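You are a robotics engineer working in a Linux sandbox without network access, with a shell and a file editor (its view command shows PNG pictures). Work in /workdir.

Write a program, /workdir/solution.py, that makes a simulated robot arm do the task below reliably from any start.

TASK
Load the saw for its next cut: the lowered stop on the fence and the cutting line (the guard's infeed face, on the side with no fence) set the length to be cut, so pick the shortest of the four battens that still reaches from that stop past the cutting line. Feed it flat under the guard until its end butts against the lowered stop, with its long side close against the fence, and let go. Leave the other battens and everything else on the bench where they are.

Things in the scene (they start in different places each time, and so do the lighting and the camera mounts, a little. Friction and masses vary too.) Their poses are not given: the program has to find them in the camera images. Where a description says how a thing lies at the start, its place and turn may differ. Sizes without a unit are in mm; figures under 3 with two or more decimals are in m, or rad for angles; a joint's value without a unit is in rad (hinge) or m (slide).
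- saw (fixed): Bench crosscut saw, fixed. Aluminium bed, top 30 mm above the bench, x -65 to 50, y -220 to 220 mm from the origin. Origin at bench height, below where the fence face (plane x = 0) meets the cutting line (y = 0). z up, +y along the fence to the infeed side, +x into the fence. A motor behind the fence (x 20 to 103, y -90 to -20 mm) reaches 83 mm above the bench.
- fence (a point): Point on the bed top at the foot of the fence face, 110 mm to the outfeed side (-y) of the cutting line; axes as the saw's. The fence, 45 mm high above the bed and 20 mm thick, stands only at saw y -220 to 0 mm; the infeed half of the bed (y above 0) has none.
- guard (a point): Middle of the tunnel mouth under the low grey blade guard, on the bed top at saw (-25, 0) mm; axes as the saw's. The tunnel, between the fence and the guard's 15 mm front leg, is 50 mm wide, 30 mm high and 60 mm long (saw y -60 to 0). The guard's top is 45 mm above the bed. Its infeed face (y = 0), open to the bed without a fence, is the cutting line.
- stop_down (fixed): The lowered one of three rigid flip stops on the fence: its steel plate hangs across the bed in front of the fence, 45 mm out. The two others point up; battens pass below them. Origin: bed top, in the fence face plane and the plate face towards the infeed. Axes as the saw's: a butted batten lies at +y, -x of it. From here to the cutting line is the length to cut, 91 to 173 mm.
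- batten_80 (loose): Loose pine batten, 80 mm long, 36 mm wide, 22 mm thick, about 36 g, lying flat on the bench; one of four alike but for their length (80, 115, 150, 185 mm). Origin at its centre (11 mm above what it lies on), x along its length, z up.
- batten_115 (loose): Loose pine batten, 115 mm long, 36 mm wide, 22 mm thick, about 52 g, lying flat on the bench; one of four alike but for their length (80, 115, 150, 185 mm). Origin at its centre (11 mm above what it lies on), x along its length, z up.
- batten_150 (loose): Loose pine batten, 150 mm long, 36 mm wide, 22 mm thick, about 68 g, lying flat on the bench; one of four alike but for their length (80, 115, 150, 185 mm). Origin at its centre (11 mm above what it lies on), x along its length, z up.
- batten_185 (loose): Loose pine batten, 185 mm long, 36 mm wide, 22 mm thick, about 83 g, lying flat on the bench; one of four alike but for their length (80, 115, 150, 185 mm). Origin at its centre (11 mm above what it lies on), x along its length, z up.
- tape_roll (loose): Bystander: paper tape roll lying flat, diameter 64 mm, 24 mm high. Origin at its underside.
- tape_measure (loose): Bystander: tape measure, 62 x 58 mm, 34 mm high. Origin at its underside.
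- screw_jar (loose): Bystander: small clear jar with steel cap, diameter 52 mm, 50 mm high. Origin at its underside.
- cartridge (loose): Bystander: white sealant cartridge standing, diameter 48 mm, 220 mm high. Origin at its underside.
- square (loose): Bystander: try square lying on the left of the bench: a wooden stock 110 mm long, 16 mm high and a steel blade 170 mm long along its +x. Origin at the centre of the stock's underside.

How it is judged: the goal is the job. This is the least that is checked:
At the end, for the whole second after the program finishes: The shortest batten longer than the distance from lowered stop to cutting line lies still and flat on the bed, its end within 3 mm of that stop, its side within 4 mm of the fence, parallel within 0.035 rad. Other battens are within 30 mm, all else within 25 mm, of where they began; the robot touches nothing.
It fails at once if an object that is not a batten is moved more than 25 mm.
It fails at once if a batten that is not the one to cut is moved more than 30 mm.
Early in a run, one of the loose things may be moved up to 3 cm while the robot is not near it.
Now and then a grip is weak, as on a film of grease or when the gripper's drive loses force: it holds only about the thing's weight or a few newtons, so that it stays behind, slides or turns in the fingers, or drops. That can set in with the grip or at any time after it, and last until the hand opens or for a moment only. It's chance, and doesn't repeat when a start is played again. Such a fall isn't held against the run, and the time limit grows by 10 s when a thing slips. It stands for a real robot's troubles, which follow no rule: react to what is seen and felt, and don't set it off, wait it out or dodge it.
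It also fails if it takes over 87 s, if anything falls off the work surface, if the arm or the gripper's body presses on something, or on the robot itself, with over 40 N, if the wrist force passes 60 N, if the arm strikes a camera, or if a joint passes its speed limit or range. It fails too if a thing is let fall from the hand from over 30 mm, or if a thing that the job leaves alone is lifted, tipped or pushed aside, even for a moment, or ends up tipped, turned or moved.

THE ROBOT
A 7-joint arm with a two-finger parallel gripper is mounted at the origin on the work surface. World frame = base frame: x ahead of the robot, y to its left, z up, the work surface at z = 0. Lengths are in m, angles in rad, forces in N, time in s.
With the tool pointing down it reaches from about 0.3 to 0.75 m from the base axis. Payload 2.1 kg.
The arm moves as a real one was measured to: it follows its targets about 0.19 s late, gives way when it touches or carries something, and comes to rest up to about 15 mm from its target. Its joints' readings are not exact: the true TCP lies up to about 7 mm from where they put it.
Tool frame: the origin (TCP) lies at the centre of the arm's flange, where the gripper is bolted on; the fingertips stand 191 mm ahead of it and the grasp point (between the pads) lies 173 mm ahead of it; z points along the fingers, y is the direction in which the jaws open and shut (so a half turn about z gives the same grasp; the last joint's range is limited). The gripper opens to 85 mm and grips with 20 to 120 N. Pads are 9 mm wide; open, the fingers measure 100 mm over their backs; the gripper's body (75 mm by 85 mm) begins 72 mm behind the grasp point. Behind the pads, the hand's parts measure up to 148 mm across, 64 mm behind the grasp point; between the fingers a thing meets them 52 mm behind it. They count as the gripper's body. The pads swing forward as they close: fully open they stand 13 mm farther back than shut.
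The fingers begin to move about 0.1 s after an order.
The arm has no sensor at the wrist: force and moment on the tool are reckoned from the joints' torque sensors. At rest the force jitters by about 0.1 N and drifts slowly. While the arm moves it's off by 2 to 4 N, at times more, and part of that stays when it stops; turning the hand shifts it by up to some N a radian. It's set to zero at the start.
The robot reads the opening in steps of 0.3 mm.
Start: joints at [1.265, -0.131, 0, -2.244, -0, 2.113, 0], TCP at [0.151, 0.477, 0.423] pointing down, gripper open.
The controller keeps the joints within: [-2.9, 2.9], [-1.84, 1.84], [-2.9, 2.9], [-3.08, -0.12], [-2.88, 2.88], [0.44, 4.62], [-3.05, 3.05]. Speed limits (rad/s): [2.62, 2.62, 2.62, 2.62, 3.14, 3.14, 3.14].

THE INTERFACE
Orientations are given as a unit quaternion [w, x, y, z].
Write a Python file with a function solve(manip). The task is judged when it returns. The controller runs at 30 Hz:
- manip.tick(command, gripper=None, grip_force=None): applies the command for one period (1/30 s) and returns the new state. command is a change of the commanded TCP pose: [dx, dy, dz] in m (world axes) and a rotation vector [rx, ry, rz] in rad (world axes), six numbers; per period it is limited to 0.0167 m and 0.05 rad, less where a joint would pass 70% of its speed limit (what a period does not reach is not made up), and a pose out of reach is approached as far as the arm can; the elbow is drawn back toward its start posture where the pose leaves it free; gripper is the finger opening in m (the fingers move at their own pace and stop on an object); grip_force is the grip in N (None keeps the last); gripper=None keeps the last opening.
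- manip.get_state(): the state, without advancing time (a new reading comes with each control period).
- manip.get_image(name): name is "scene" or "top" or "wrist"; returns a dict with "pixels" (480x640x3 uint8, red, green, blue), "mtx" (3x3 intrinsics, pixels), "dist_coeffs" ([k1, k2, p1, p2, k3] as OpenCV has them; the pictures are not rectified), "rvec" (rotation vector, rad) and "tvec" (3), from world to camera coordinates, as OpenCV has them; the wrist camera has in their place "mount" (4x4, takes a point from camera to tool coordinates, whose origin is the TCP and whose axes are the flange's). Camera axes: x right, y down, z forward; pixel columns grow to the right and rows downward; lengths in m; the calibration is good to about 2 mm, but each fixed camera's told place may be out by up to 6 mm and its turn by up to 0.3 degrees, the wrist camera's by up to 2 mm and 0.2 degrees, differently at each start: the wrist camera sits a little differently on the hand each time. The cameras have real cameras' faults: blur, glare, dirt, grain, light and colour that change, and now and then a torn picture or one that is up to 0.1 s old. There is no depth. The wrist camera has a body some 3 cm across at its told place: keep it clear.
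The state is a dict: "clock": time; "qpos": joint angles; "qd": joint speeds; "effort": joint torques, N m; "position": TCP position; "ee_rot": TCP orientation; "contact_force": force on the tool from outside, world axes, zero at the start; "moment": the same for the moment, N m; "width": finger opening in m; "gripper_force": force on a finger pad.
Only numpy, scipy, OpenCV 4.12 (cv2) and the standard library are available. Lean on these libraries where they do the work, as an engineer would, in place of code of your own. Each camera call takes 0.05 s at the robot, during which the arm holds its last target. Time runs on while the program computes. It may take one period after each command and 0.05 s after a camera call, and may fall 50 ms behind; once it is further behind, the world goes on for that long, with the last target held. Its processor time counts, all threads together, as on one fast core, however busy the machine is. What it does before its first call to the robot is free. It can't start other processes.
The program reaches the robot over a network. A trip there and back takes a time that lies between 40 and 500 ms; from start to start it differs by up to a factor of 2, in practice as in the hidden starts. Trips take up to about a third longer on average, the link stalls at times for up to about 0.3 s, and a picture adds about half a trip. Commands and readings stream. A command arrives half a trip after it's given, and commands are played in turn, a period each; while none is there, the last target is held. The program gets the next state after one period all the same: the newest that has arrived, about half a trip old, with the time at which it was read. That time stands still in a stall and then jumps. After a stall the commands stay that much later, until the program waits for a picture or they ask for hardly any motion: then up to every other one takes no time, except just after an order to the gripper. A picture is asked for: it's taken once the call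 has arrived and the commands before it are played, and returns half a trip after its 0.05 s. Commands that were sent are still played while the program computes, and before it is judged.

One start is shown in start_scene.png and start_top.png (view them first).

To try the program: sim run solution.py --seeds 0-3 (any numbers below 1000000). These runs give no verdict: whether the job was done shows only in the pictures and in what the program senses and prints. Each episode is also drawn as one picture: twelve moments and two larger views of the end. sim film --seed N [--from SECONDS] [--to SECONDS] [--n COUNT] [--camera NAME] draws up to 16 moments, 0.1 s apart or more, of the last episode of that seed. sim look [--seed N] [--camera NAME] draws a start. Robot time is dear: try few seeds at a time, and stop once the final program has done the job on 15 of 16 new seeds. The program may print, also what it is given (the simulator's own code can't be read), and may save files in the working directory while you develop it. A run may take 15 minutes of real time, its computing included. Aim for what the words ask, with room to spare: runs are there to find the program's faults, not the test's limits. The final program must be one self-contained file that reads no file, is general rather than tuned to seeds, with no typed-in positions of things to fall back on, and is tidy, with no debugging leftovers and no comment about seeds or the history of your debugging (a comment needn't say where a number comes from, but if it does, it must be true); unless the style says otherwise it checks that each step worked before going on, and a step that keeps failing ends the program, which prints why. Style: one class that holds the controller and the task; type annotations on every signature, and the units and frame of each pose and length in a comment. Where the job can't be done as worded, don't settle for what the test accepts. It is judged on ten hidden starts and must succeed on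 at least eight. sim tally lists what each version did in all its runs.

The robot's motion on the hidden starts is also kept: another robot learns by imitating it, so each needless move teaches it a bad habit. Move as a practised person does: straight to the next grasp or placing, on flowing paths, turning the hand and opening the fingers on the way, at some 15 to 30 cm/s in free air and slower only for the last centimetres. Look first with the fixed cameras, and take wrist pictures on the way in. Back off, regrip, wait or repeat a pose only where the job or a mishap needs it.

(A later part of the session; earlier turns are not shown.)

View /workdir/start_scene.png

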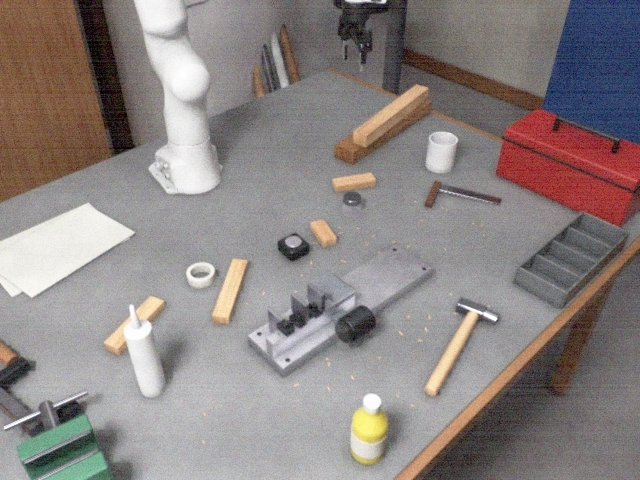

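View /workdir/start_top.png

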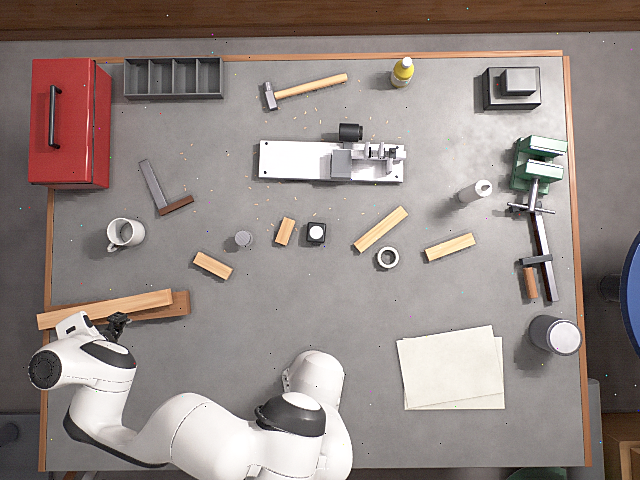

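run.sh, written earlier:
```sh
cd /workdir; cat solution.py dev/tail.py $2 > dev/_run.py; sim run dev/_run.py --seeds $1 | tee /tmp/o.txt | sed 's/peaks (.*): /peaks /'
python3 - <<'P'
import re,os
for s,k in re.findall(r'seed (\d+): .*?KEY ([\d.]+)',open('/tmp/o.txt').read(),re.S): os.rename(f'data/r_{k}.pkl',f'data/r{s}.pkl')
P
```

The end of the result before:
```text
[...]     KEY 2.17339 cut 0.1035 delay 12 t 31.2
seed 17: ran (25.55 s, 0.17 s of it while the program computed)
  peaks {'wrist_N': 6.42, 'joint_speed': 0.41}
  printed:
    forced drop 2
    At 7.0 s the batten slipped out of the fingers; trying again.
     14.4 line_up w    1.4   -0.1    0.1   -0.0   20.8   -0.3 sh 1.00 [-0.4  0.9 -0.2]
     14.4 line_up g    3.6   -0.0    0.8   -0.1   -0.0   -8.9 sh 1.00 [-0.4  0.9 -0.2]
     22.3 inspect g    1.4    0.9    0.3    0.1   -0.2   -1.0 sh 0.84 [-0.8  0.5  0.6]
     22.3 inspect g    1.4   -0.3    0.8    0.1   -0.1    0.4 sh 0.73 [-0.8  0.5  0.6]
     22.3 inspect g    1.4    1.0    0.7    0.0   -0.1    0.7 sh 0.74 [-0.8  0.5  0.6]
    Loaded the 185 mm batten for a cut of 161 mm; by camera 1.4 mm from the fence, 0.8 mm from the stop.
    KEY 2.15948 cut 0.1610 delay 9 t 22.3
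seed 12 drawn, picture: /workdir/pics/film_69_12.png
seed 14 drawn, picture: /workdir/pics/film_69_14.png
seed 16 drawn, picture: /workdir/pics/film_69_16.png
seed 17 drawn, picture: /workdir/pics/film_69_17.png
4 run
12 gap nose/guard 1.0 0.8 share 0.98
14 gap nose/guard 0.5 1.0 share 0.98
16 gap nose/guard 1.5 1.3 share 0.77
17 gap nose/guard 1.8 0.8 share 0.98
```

```bash
cd /workdir; grep -A4 'seed 16:' /tmp/o.txt; python3 dev/show.py 16; sim film --seed 16 --from 4.6 --to 7.4 --n 8 --camera wrist; cp $(ls -t pics/part*16.png | head -1) pics/e.png; python3 dev/t4.py 12 14 16 17
```

View /workdir/pics/a.png

View /workdir/pics/e.png

View /workdir/pics/b.png

```text
seed 16: ran (34.25 s, 0.1 s of it while the program computed)
  peaks (forces smoothed over 0.04 s; joint_speed as a share of its limit): {'wrist_N': 36.41, 'joint_speed': 0.36}
  printed:
      5.3 fit w      -2.6   -0.1   -1.6   -0.3    0.1   -3.9 sh 1.00 [-2.4  0.7  0.9]
    At 6.8 s the hand met something in its way; trying again.
picture: /workdir/pics/part_3_16.png
12 gaps 2.0 2.5 short 1.3 mouth 3.5
14 gaps 1.0 3.0 short 3.3 mouth 4.5
16 gaps 1.5 1.0 short 3.3 mouth 3.5
17 gaps 0.5 1.5 short 0.8 mouth 2.5
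```

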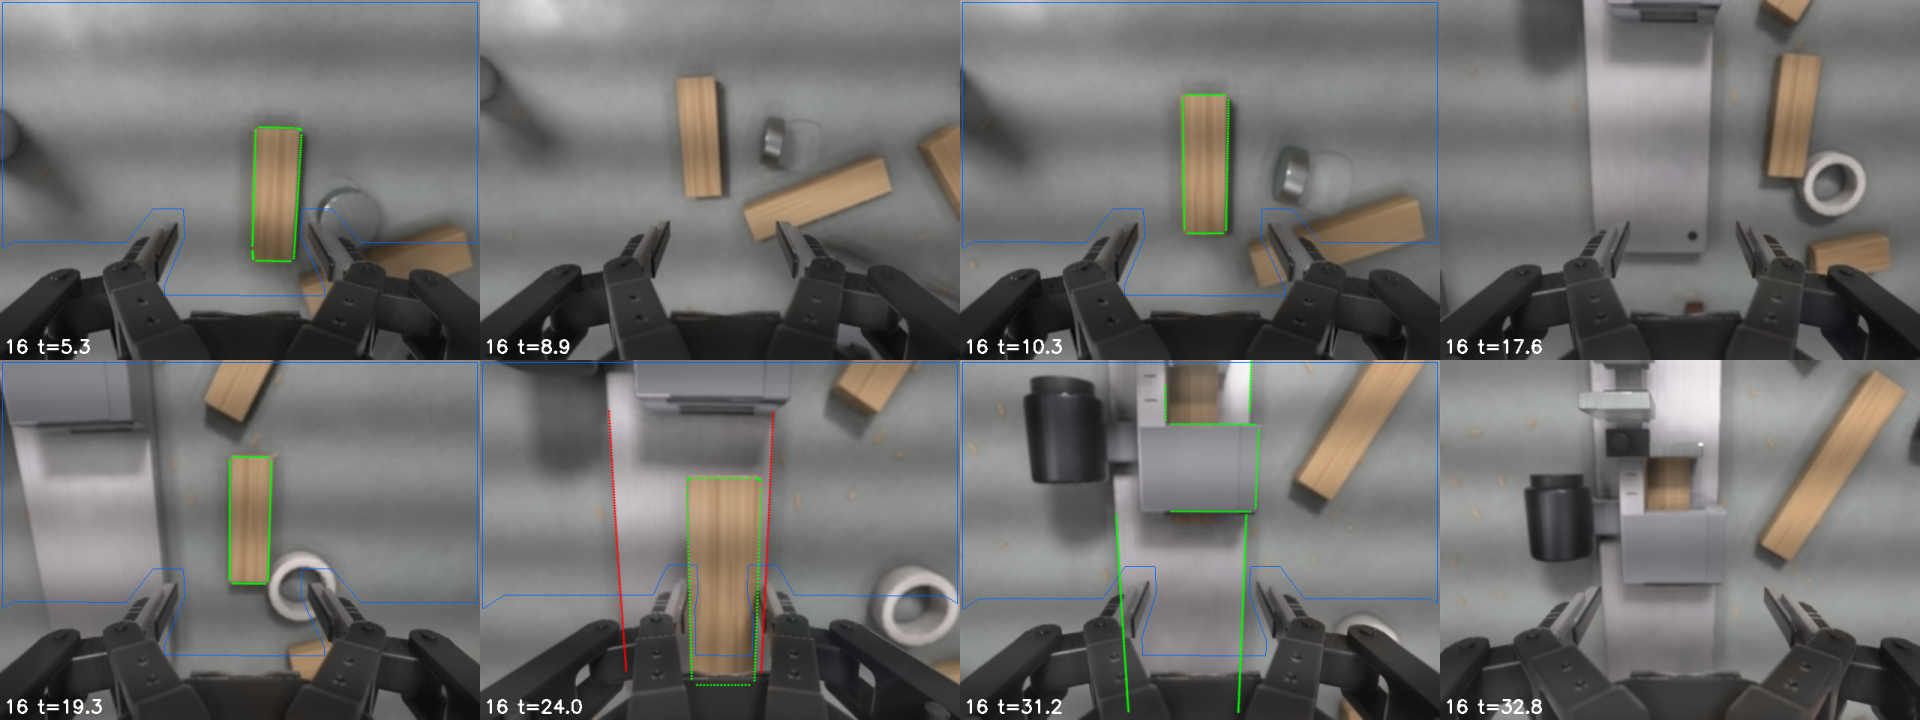

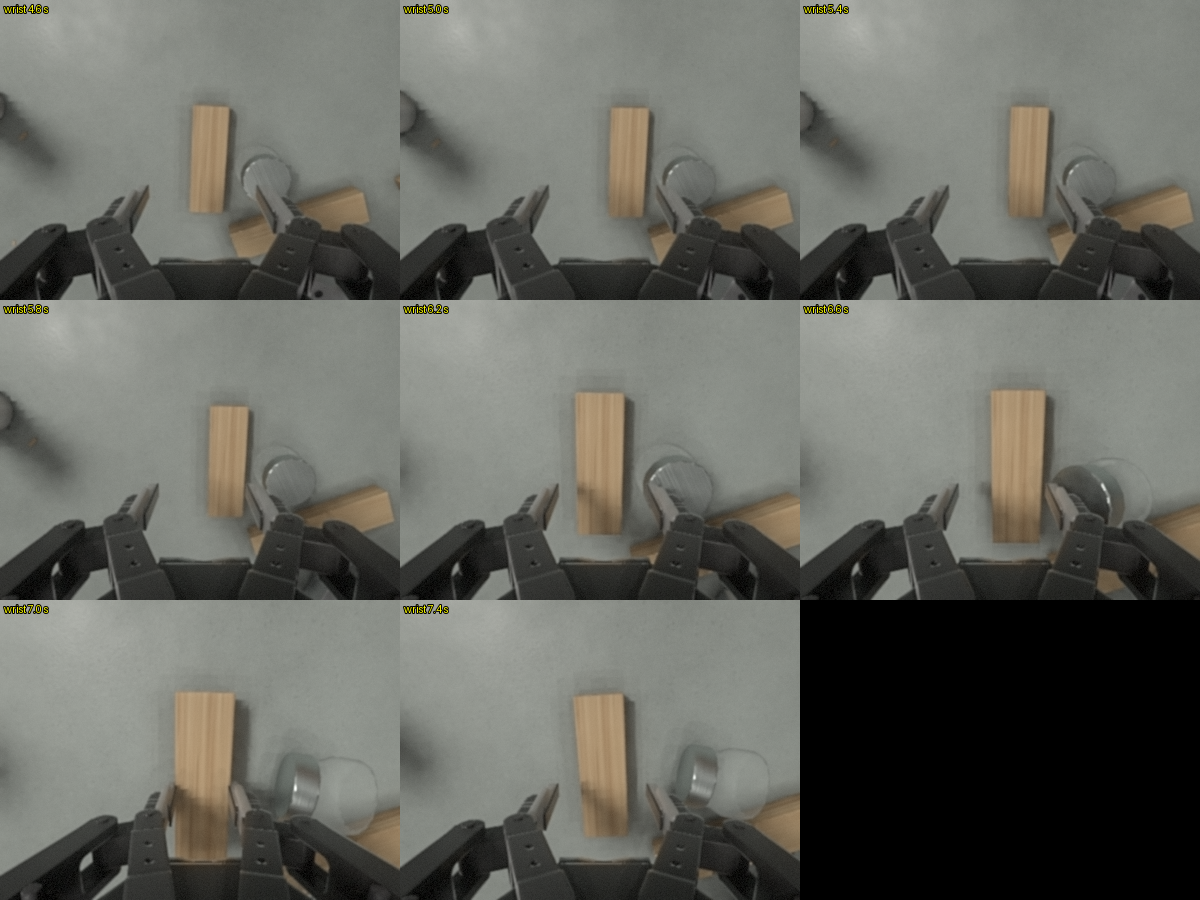

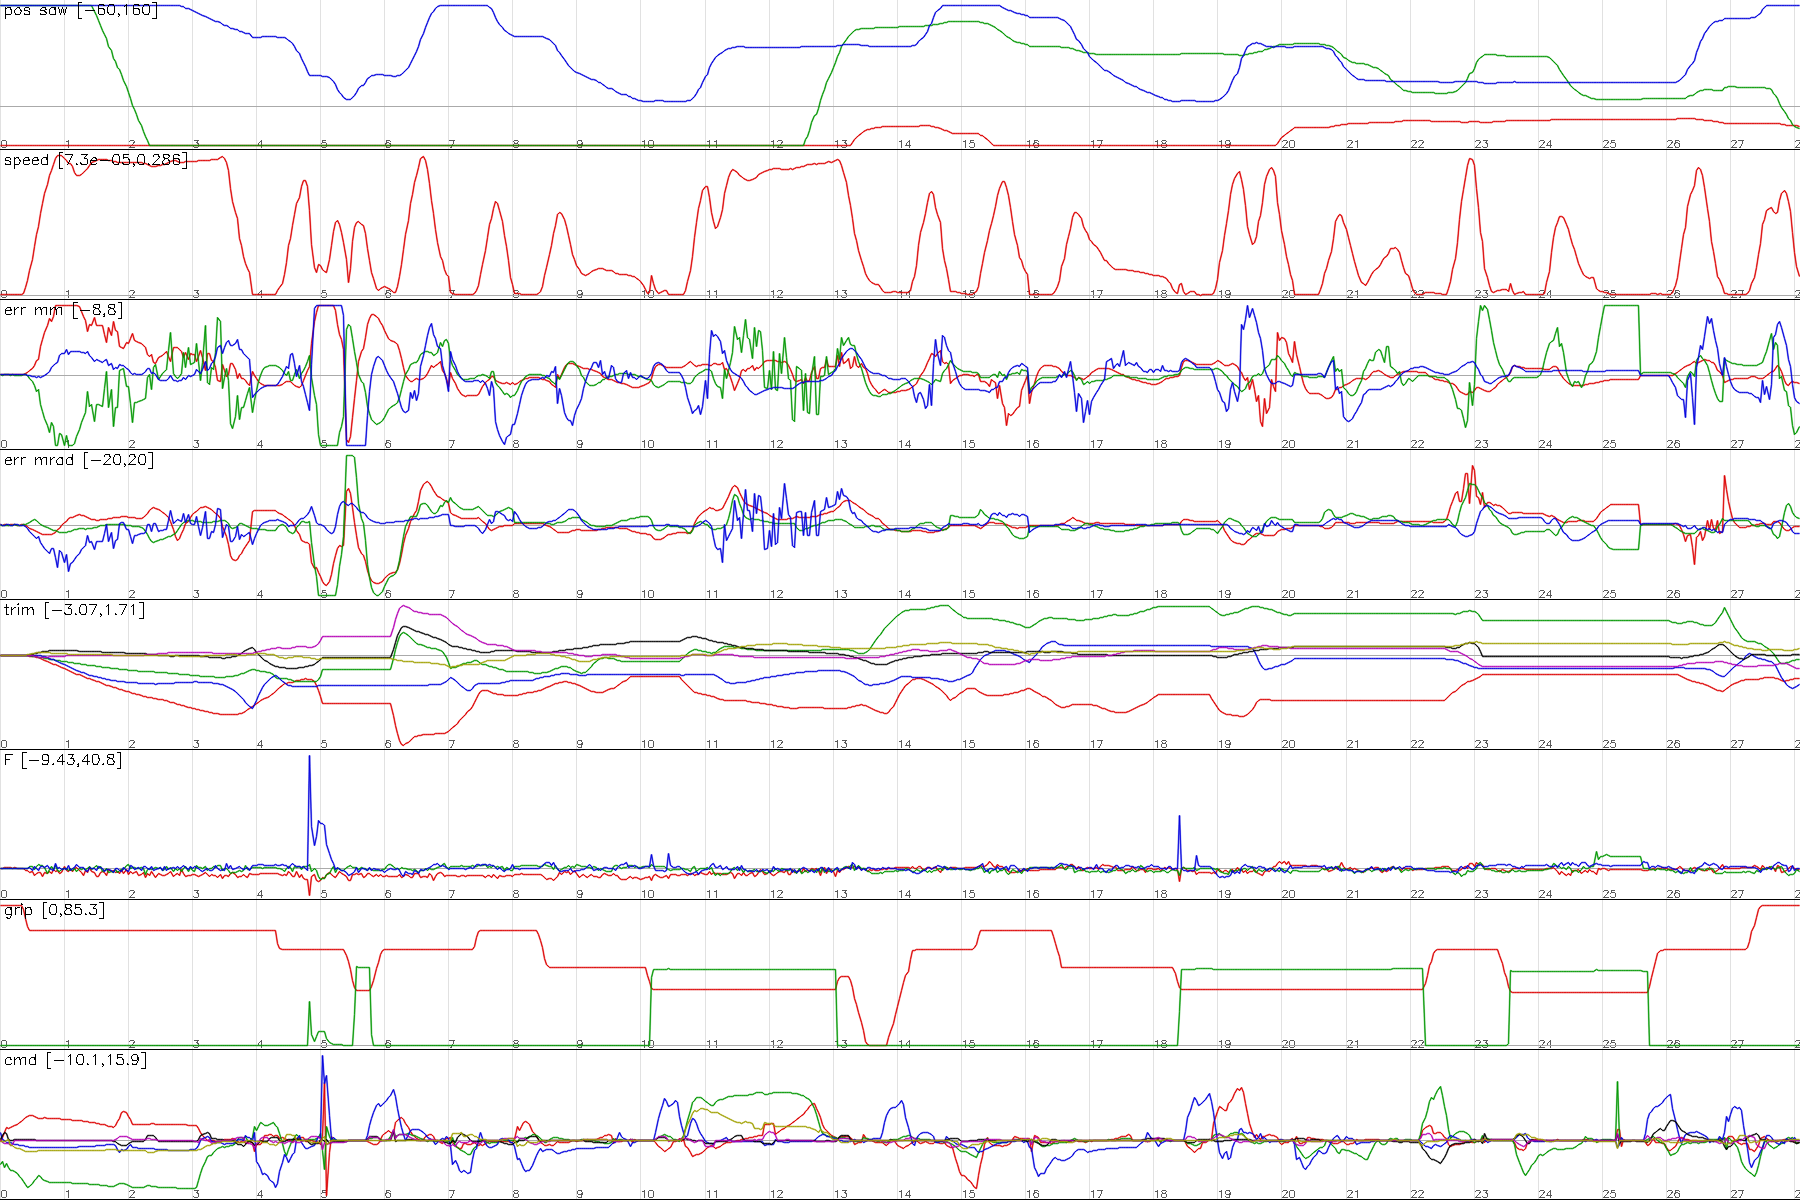

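```bash
cd /workdir; PYTHONPATH=dev python3 - <<'E'
from ed import *
rep("# The saw's shape","""# Bystanders that may stand beside a batten, m: height and radius of a circle they show, and
# the radius they take up. The jar, the tape roll (its hole), the tape measure (its label).
ROUND_THINGS = ((0.050, 0.0225, 0.028), (0.024, 0.032, 0.032), (0.034, 0.020, 0.035))

# The saw's shape""".replace(" (its hole)",""))
rep("def find_mouth(",'''def find_round_things(view: View, batten: Array) -> list[tuple[Array, float]]:
    """Bystanders around a batten (pose in world): their centres (m, world) and radii (m)."""
    step, span = 0.001, (-0.13, 0.13)  # m, batten frame
    offsets = np.arange(-36, 37)[:, None] + 1j * np.arange(-36, 37)  # cells, as x + iy
    sightings = []
    for z, circle, radius in ROUND_THINGS:
        plane = levelled(batten, z)
        grey, clear = (rectify(view, channel, plane, span, span, step) for channel in ("grey", "clear"))
        along, across = np.gradient(blurred(grey, 1))
        # Squared, an edge's direction no longer depends on which of its sides is the brighter.
        edges = clear * (along + 1j * across) ** 2 / (along ** 2 + across ** 2 + 0.008 ** 2)
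        ring = np.exp(-0.5 * (abs(offsets) - circle / step) ** 2)
        radial = ring * np.exp(2j * np.angle(offsets))
        score = cv2.filter2D(edges.real, -1, radial.real) + cv2.filter2D(edges.imag, -1, radial.imag)
        score /= np.maximum(cv2.filter2D(clear, cv2.CV_32F, ring), 0.6 * ring.sum())
        _, peak, _, (column, row) = cv2.minMaxLoc(score)
        if peak > 0.5:
            sightings.append((peak, transform(plane, [span[0] + row * step, span[0] + column * step, 0]), radius))
    return [(centre, radius) for peak, centre, radius in sightings
            if not any(other > peak and np.linalg.norm((place - centre)[:2]) < 0.02 for other, place, _ in sightings)]


def find_mouth(''')
save()
E
cat > dev/t6.py <<'E'
import sys,time,glob;sys.path.insert(0,'.')
from k import *
import solution
exec(open('solution.py').read().replace("if peak > 0.5:","PK.append(round(peak,2))\n        if peak > 0.5:"))
cv2.setNumThreads(1);o=[]
for s in sys.argv[1:]:
    d=pickle.load(open(f'data/r{s}.pkl','rb'));seen=set()
    for i,px,cl,T,g in d['notes']:
        _,im,st=d['ims'][i]
        if .005<g[2,3]<.02 and i not in seen and len(seen)<2:
            seen.add(i);v=make_view(im,kinematics(st['qpos'])[0]@im['mount']);v['clear']=cl;PK=[];t=time.time();r=find_round_things(v,T);t=time.time()-t
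            a=im['pixels'][...,::-1].copy();u=np.linspace(0,6.3,40)
            for c,q in r:cv2.polylines(a,[project(v,c+q*np.c_[np.cos(u),np.sin(u),0*u]).astype('i4')],True,{.028:(0,0,255),.032:(0,255,0),.035:(255,0,0)}[q],2)
            cv2.putText(a,f'{s} {PK}',(5,460),0,1,(255,255,255),2);o.append(cv2.resize(a,(320,240),interpolation=cv2.INTER_AREA))
print(t);o+=[o[0]*0]*(-len(o)%6);cv2.imwrite('pics/a.png',np.vstack([np.hstack(o[i:i+6]) for i in range(0,len(o),6)]))
E
python3 dev/t6.py 1 2 3 6 7 8 9 10 11 12 13 14 15 16 17
```

View /workdir/pics/a.png

```text
0.026122570037841797
```

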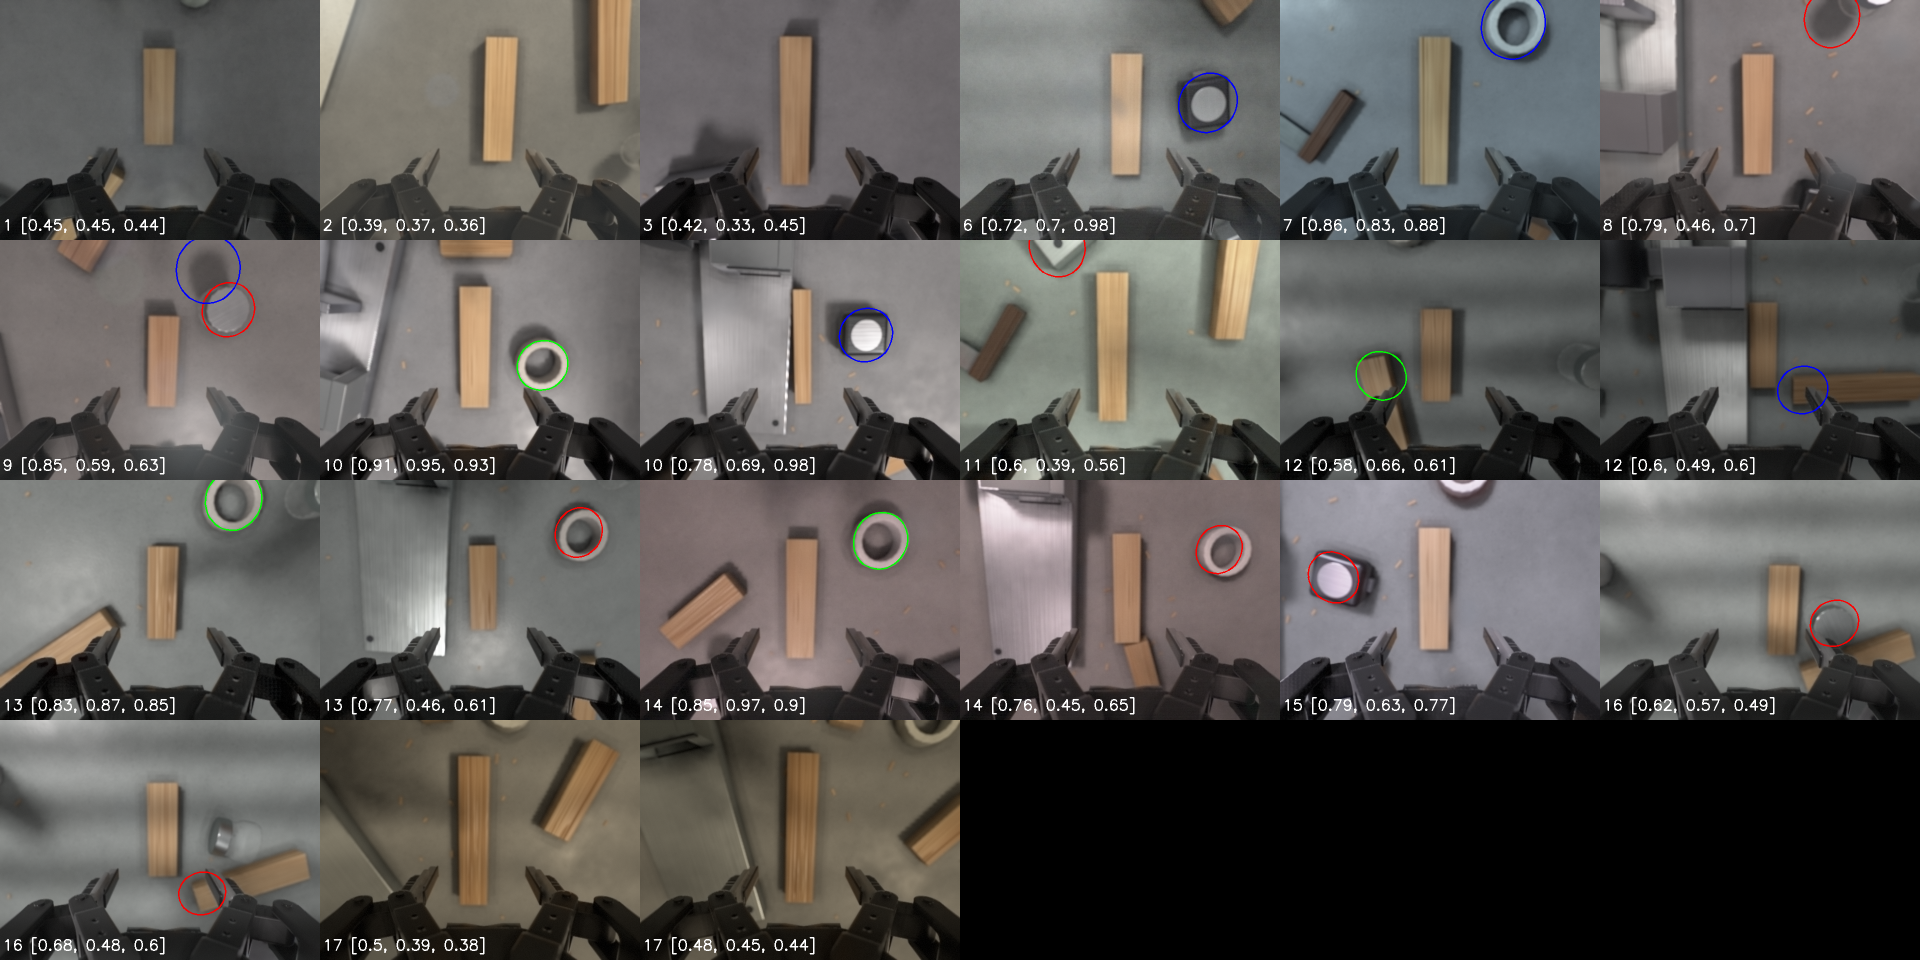

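```bash
cd /workdir; PYTHONPATH=dev python3 - <<'E'
from ed import *
rep('"""Bystanders around a batten (pose in world)','"""Bystanders close beside a batten (pose in world)')
between("        _, peak, _, (column, row) = cv2.minMaxLoc(score)\n        if peak > 0.5","    return [(centre, radius) for peak",'''        for cell in np.argwhere((score > 0.52) & (score == ndimage.maximum_filter(score, 41))):
            x, y = span[0] + cell * step
            if abs(x) < 0.09 and 0.034 < abs(y) < 0.09:
                sightings.append((score[tuple(cell)], transform(plane, [x, y, 0]), radius))
''')
rep("        self.others: dict","        self.beside: list[tuple[Array, float]] = []  # bystanders beside it: centre in world, radius; m\n        self.others: dict")
rep("                self.batten = fitted\n","                self.batten, self.beside = fitted, find_round_things(view, fitted)\n")
between("    def descend(","    def drag(",'''    def descend(self, grip: Array, opening: float, wary: bool) -> None:
        """Lower the hand, `opening` (m) wide, along its fingers to a pose in world, and start to shut."""
        self.opening = opening
        speeds = (0.10, 0.04, 0.04) if wary else (FAST, 0.18, SLOW)  # m/s
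        self.move([(grip @ pose(z=height), speed) for height, speed in zip((0.08, 0.035, 0), speeds)], then=0.0)

    def room(self, grip: Array, opening: float) -> tuple[float, int]:
        """The fingers' least clearance (m) and its side (hand y), at pose `grip` (world) and `opening` (m)."""
        boxes = [(self.saw @ pose(np.mean(BED_X)), (np.ptp(BED_X) / 2, BED_Y), BED_Z),  # pose, half sizes, top
                 *((other, (length / 2, WIDTH / 2), THICK) for length, other in self.others.items())]
        gaps = [(np.inf, 1)]
        for side in (-1, 1):
            finger = transform(grip, [[x, side * (opening / 2 + y), 0]
                                      for x in (-FINGER_HALF, 0, FINGER_HALF) for y in (0, FINGER_THICK)])  # m, world
            gaps += [((abs(transform(np.linalg.inv(frame), finger)[:, :2]) - half).max(axis=1).min(), side)
                     for frame, half, top in boxes if grip[2, 3] < top]
            gaps += [(np.linalg.norm((finger - centre)[:, :2], axis=1).min() - radius, side)
                     for centre, radius in self.beside]
        return min(gaps)

''')
between("    def pick(","    def bring(",'''    def pick(self) -> None:
        """Grip the batten as near its middle as its neighbours allow."""
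        x, y, z, yaw, pitch, _ = coordinates(self.batten)
        middle = pose(x, y, z, yaw, pitch) @ pose(z=TIP_HEIGHT - THICK / 2)  # hand pose in world
        across = abs(relative(middle, self.batten)[1, 1:3]) @ (WIDTH, THICK)  # m, between the jaws
        choices = []
        for along in np.arange(-0.05, 0.051, 0.005):  # m, batten x
            for spare, penalty in ((0.015, 0), (0.010, 0.003)):  # m: the opening beyond the batten; its price
                if abs(along) < self.length / 2 - 0.015:
                    room, side = self.room(middle @ pose(along), across + spare)
                    merit = (min(room, 0.008) - penalty - 0.08 * abs(along) - 0.006 * (not self.feedable(along))
                             - 0.02 * any(abs(along - tried) < 0.028 for tried in self.missed))
                    choices.append((merit, along, across + spare, room, side))
        _, along, opening, room, side = max(choices)
        if room < (0.002 if self.mishaps else -0.003):  # m; only a fall is likely to hem it in
            room, side = self.room(middle, opening)
            self.drag(side * (min(room, 0) - 0.009))
            raise RuntimeError("the batten had to be drawn out to make room for the fingers")
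        self.leaned = abs(self.batten[2, 2]) < np.cos(0.03)
        self.missed.append(along)
        self.descend(middle @ pose(along), opening, wary=self.mishaps > 0 or room < 0.005)
        self.close()
        self.missed = []

    def feedable(self, along: float) -> bool:
        """Whether a grip at batten x `along` (m) leaves enough ahead to feed, and that end in view."""
        return FEED_END + 0.012 < self.length / 2 + along < 0.108

''')
rep("        self.missed_grips = 0  # picks in a row that have failed\n","        self.missed: list[float] = []  # m, batten x, where picks have just failed\n")
rep("PAD_HALF, FINGER_THICK = 0.0045, 0.008  # half a pad's width; a fingertip's thickness","PAD_HALF, FINGER_HALF, FINGER_THICK = 0.0045, 0.009, 0.009  # half widths of pad and finger; its thickness")
rep("self.descend(self.end_grip(), STRADDLE)","self.descend(self.end_grip(), STRADDLE, wary=True)")
rep('''        self.held = self.held @ pose(x, y)
        if abs(self.held[0, 3]) > 0.015 or self.leaned:
            raise RuntimeError("the batten is not held squarely by its middle")
''','''        gripped, self.held = -self.held[0, 3], self.held @ pose(x, y)
        if self.leaned or not self.feedable(gripped) or abs(x) > 0.012:
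            raise RuntimeError("the batten is not held as the feed needs it")
''')
rep("self.on_bed(LINE_UP_Y - centre, 0.003, LINE_UP_LIFT))","self.on_bed(stand_off, 0.003, LINE_UP_LIFT))")
rep("        centre = self.held[0, 3]  # m, hand x\n","        centre = self.held[0, 3]  # m, hand x\n        stand_off = max(LINE_UP_Y, self.length / 2 - centre + 0.015)  # m, saw y of the hand\n")
rep("        overhang = find_overhang(view, saw)\n","        saw = saw @ pose(y=np.clip(find_mouth(view, saw) - 0.001, -0.005, 0.005))  # the line stands proud\n        overhang = find_overhang(view, saw)\n")
rep("GAP_LIMIT, SHORT_LIMIT = 0.0035, 0.0055  # by camera, from fence and stop (known to some 3 mm only)","GAP_LIMIT, SHORT_LIMIT = 0.0036, 0.0040  # camera readings, to fence and stop, that call for seating again")
save()
E
sed -n '/^class SawLoader/,$p' solution.py | wc -l;  bash dev/run.sh 16,18-22; python3 dev/show.py 16 18 19 20 21 22; python3 dev/truth.py 16 18 19 20 21 22
```

View /workdir/pics/a.png

```text
562
seed 16: ran (20.98 s, 0.17 s of it while the program computed)
  peaks {'wrist_N': 6.86, 'joint_speed': 0.29}
  printed:
      5.3 fit w      -2.6   -0.1   -1.6   -0.3    0.1   -3.9 sh 1.00 [-2.4  0.7  0.9]
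     10.8 line_up w   -1.5    0.3    2.0   -0.0  -35.3   -0.9 sh 1.00 [-0.1  0.1  0.2]
     10.8 line_up g    7.0   -0.0   -1.0   -0.1    0.0   -9.9 sh 0.99 [-0.1  0.1  0.2]
     17.9 inspect g    0.7    1.5   -0.7   -0.1    0.1   -0.9 sh 0.96 [ 0.1 -0.5 -0.4]
    Loaded the 115 mm batten for a cut of 104 mm; by camera 1.5 mm from the fence, 0.8 mm from the stop.
    KEY 2.17339 cut 0.1035 delay 12 t 17.9
seed 18: ran (21.12 s, 0.23 s of it while the program computed)
  peaks {'wrist_N': 7.33, 'joint_speed': 0.42}
  printed:
      5.1 fit w      -3.0    0.2    1.0   -0.0    0.1    3.1 sh 1.00 [-0.7 -1.8 -0.7]
      9.7 line_up w   -1.3    0.6    0.0    0.0   14.6    0.1 sh 1.00 [-0.5 -1.4  0.2]
      9.7 line_up g   -8.1    0.0    2.6    0.3   -0.0  -12.3 sh 1.00 [-0.5 -1.4  0.2]
     17.7 inspect g    2.3    0.3    1.7    0.1   -0.1    2.0 sh 0.82 [ 0.2 -1.2  0.5]
     17.7 inspect g    2.3    3.0    1.9    0.1   -0.0    2.1 sh 0.72 [ 0.2 -1.2  0.5]
     17.7 inspect g    2.2    0.7    1.3    0.1   -0.1    2.5 sh 0.74 [ 0.2 -1.2  0.5]
    Loaded the 185 mm batten for a cut of 162 mm; by camera 1.0 mm from the fence, -0.2 mm from the stop.
    KEY 2.15262 cut 0.1620 delay 13 t 17.7
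seed 19: ran (21.32 s, 0.17 s of it while the program computed)
  peaks {'wrist_N': 8.98, 'joint_speed': 0.35}
  printed:
      5.4 fit w      -2.1   -0.5    4.4   -0.0   -0.2  -10.6 sh 1.00 [ 1.2  2.1 -0.6]
     10.6 line_up w    3.0   -0.9    0.1    0.0   -1.4    0.1 sh 1.00 [-0.7  0.2 -2.5]
     10.6 line_up g    1.2   -0.0   -1.4    0.2    0.0  -14.4 sh 1.00 [-0.7  0.2 -2.5]
     18.2 inspect g   -0.1   -0.2   -1.6   -0.0   -0.0   -1.1 sh 0.99 [ 0.5  0.6 -2.1]
    Loaded the 115 mm batten for a cut of 95 mm; by camera 1.4 mm from the fence, 0.2 mm from the stop.
    KEY 2.18950 cut 0.0950 delay 13 t 18.2
seed 20: ran (19.63 s, 0.24 s of it while the program computed)
  peaks {'wrist_N': 9.69, 'joint_speed': 0.38}
  printed:
      4.9 fit w      -2.9   -1.2   -0.4    0.0    0.3   -5.8 sh 1.00 [-1.8 -1.3  0.6]
      9.5 line_up w    0.1    0.0    0.4   -0.0   21.7   -0.2 sh 1.00 [-1.2  0.6  1.1]
      9.5 line_up g   14.3   -0.0    1.4    0.3   -0.0  -11.6 sh 1.00 [-1.2  0.6  1.1]
     16.6 inspect g    1.8   -0.3    0.4    0.1   -0.1   -3.4 sh 0.84 [-1.5 -0.8  1.4]
     16.6 inspect g    1.8   10.7    0.4    0.1   -0.2   -3.6 sh 0.84 [-1.5 -0.8  1.4]
     16.6 inspect g    1.8   -1.7    0.6    0.0   -0.0   -2.9 sh 0.70 [-1.5 -0.8  1.4]
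    Loaded the 150 mm batten for a cut of 133 mm; by camera 1.9 mm from the fence, 0.3 mm from the stop.
    KEY 2.22648 cut 0.1330 delay 9 t 16.6
seed 21: ran (23.9 s, 0.16 s of it while the program computed)
  peaks {'wrist_N': 6.83, 'joint_speed': 0.3}
  printed:
      5.9 fit w      -4.7   -1.0    1.9   -0.0    0.1   -2.5 sh 0.99 [ 0.2 -0.3 -0.2]
     12.3 line_up w    1.2    0.9    0.5    0.0   39.2    0.6 sh 0.94 [ 0.7  0.6 -0.1]
     12.3 line_up g   -3.0    0.0    0.8    0.3   -0.0  -11.7 sh 1.00 [ 0.7  0.6 -0.1]
     20.5 inspect g    1.6    2.4    1.1   -0.1    0.1    7.3 sh 0.96 [ 0.2 -0.4 -0.5]
    Loaded the 185 mm batten for a cut of 172 mm; by camera 1.0 mm from the fence, 0.8 mm from the stop.
    KEY 2.21332 cut 0.1715 delay 13 t 20.5
seed 22: ran (18.37 s, 0.16 s of it while the program computed)
  peaks {'wrist_N': 9.71, 'joint_speed': 0.42}
  printed:
      4.0 fit w      -2.6    1.0    2.0   -0.0    0.1   -5.2 sh 0.99 [ 0.8 -0.5  0.3]
      8.2 line_up w    1.4    0.9    0.1   -0.0   38.5    0.3 sh 1.00 [-1.3  0.2 -0. ]
      8.2 line_up g    1.5   -0.0   -0.1    0.3    0.0   -6.9 sh 1.00 [-1.3  0.2 -0. ]
     15.3 inspect g    2.4    0.1    0.7   -0.1    0.1    2.9 sh 0.98 [ 0.4 -0.5  0.4]
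    Loaded the 150 mm batten for a cut of 132 mm; by camera 1.9 mm from the fence, 0.3 mm from the stop.
    KEY 2.16773 cut 0.1315 delay 10 t 15.3
seed 16 drawn, picture: /workdir/pics/film_75_16.png
seed 18 drawn, picture: /workdir/pics/film_75_18.png
seed 19 drawn, picture: /workdir/pics/film_75_19.png
seed 20 drawn, picture: /workdir/pics/film_75_20.png
seed 21 drawn, picture: /workdir/pics/film_75_21.png
seed 22 drawn, picture: /workdir/pics/film_75_22.png
6 run
16 gap nose/guard 0.8 1.0 share 0.75
18 gap nose/guard 1.0 0.3 share 0.95
19 gap nose/guard 0.8 0.5 share 0.88
20 gap nose/guard 0.8 1.0 share 0.74
21 gap nose/guard 1.5 1.0 share 0.98
22 gap nose/guard 0.5 0.8 share 1.00
```

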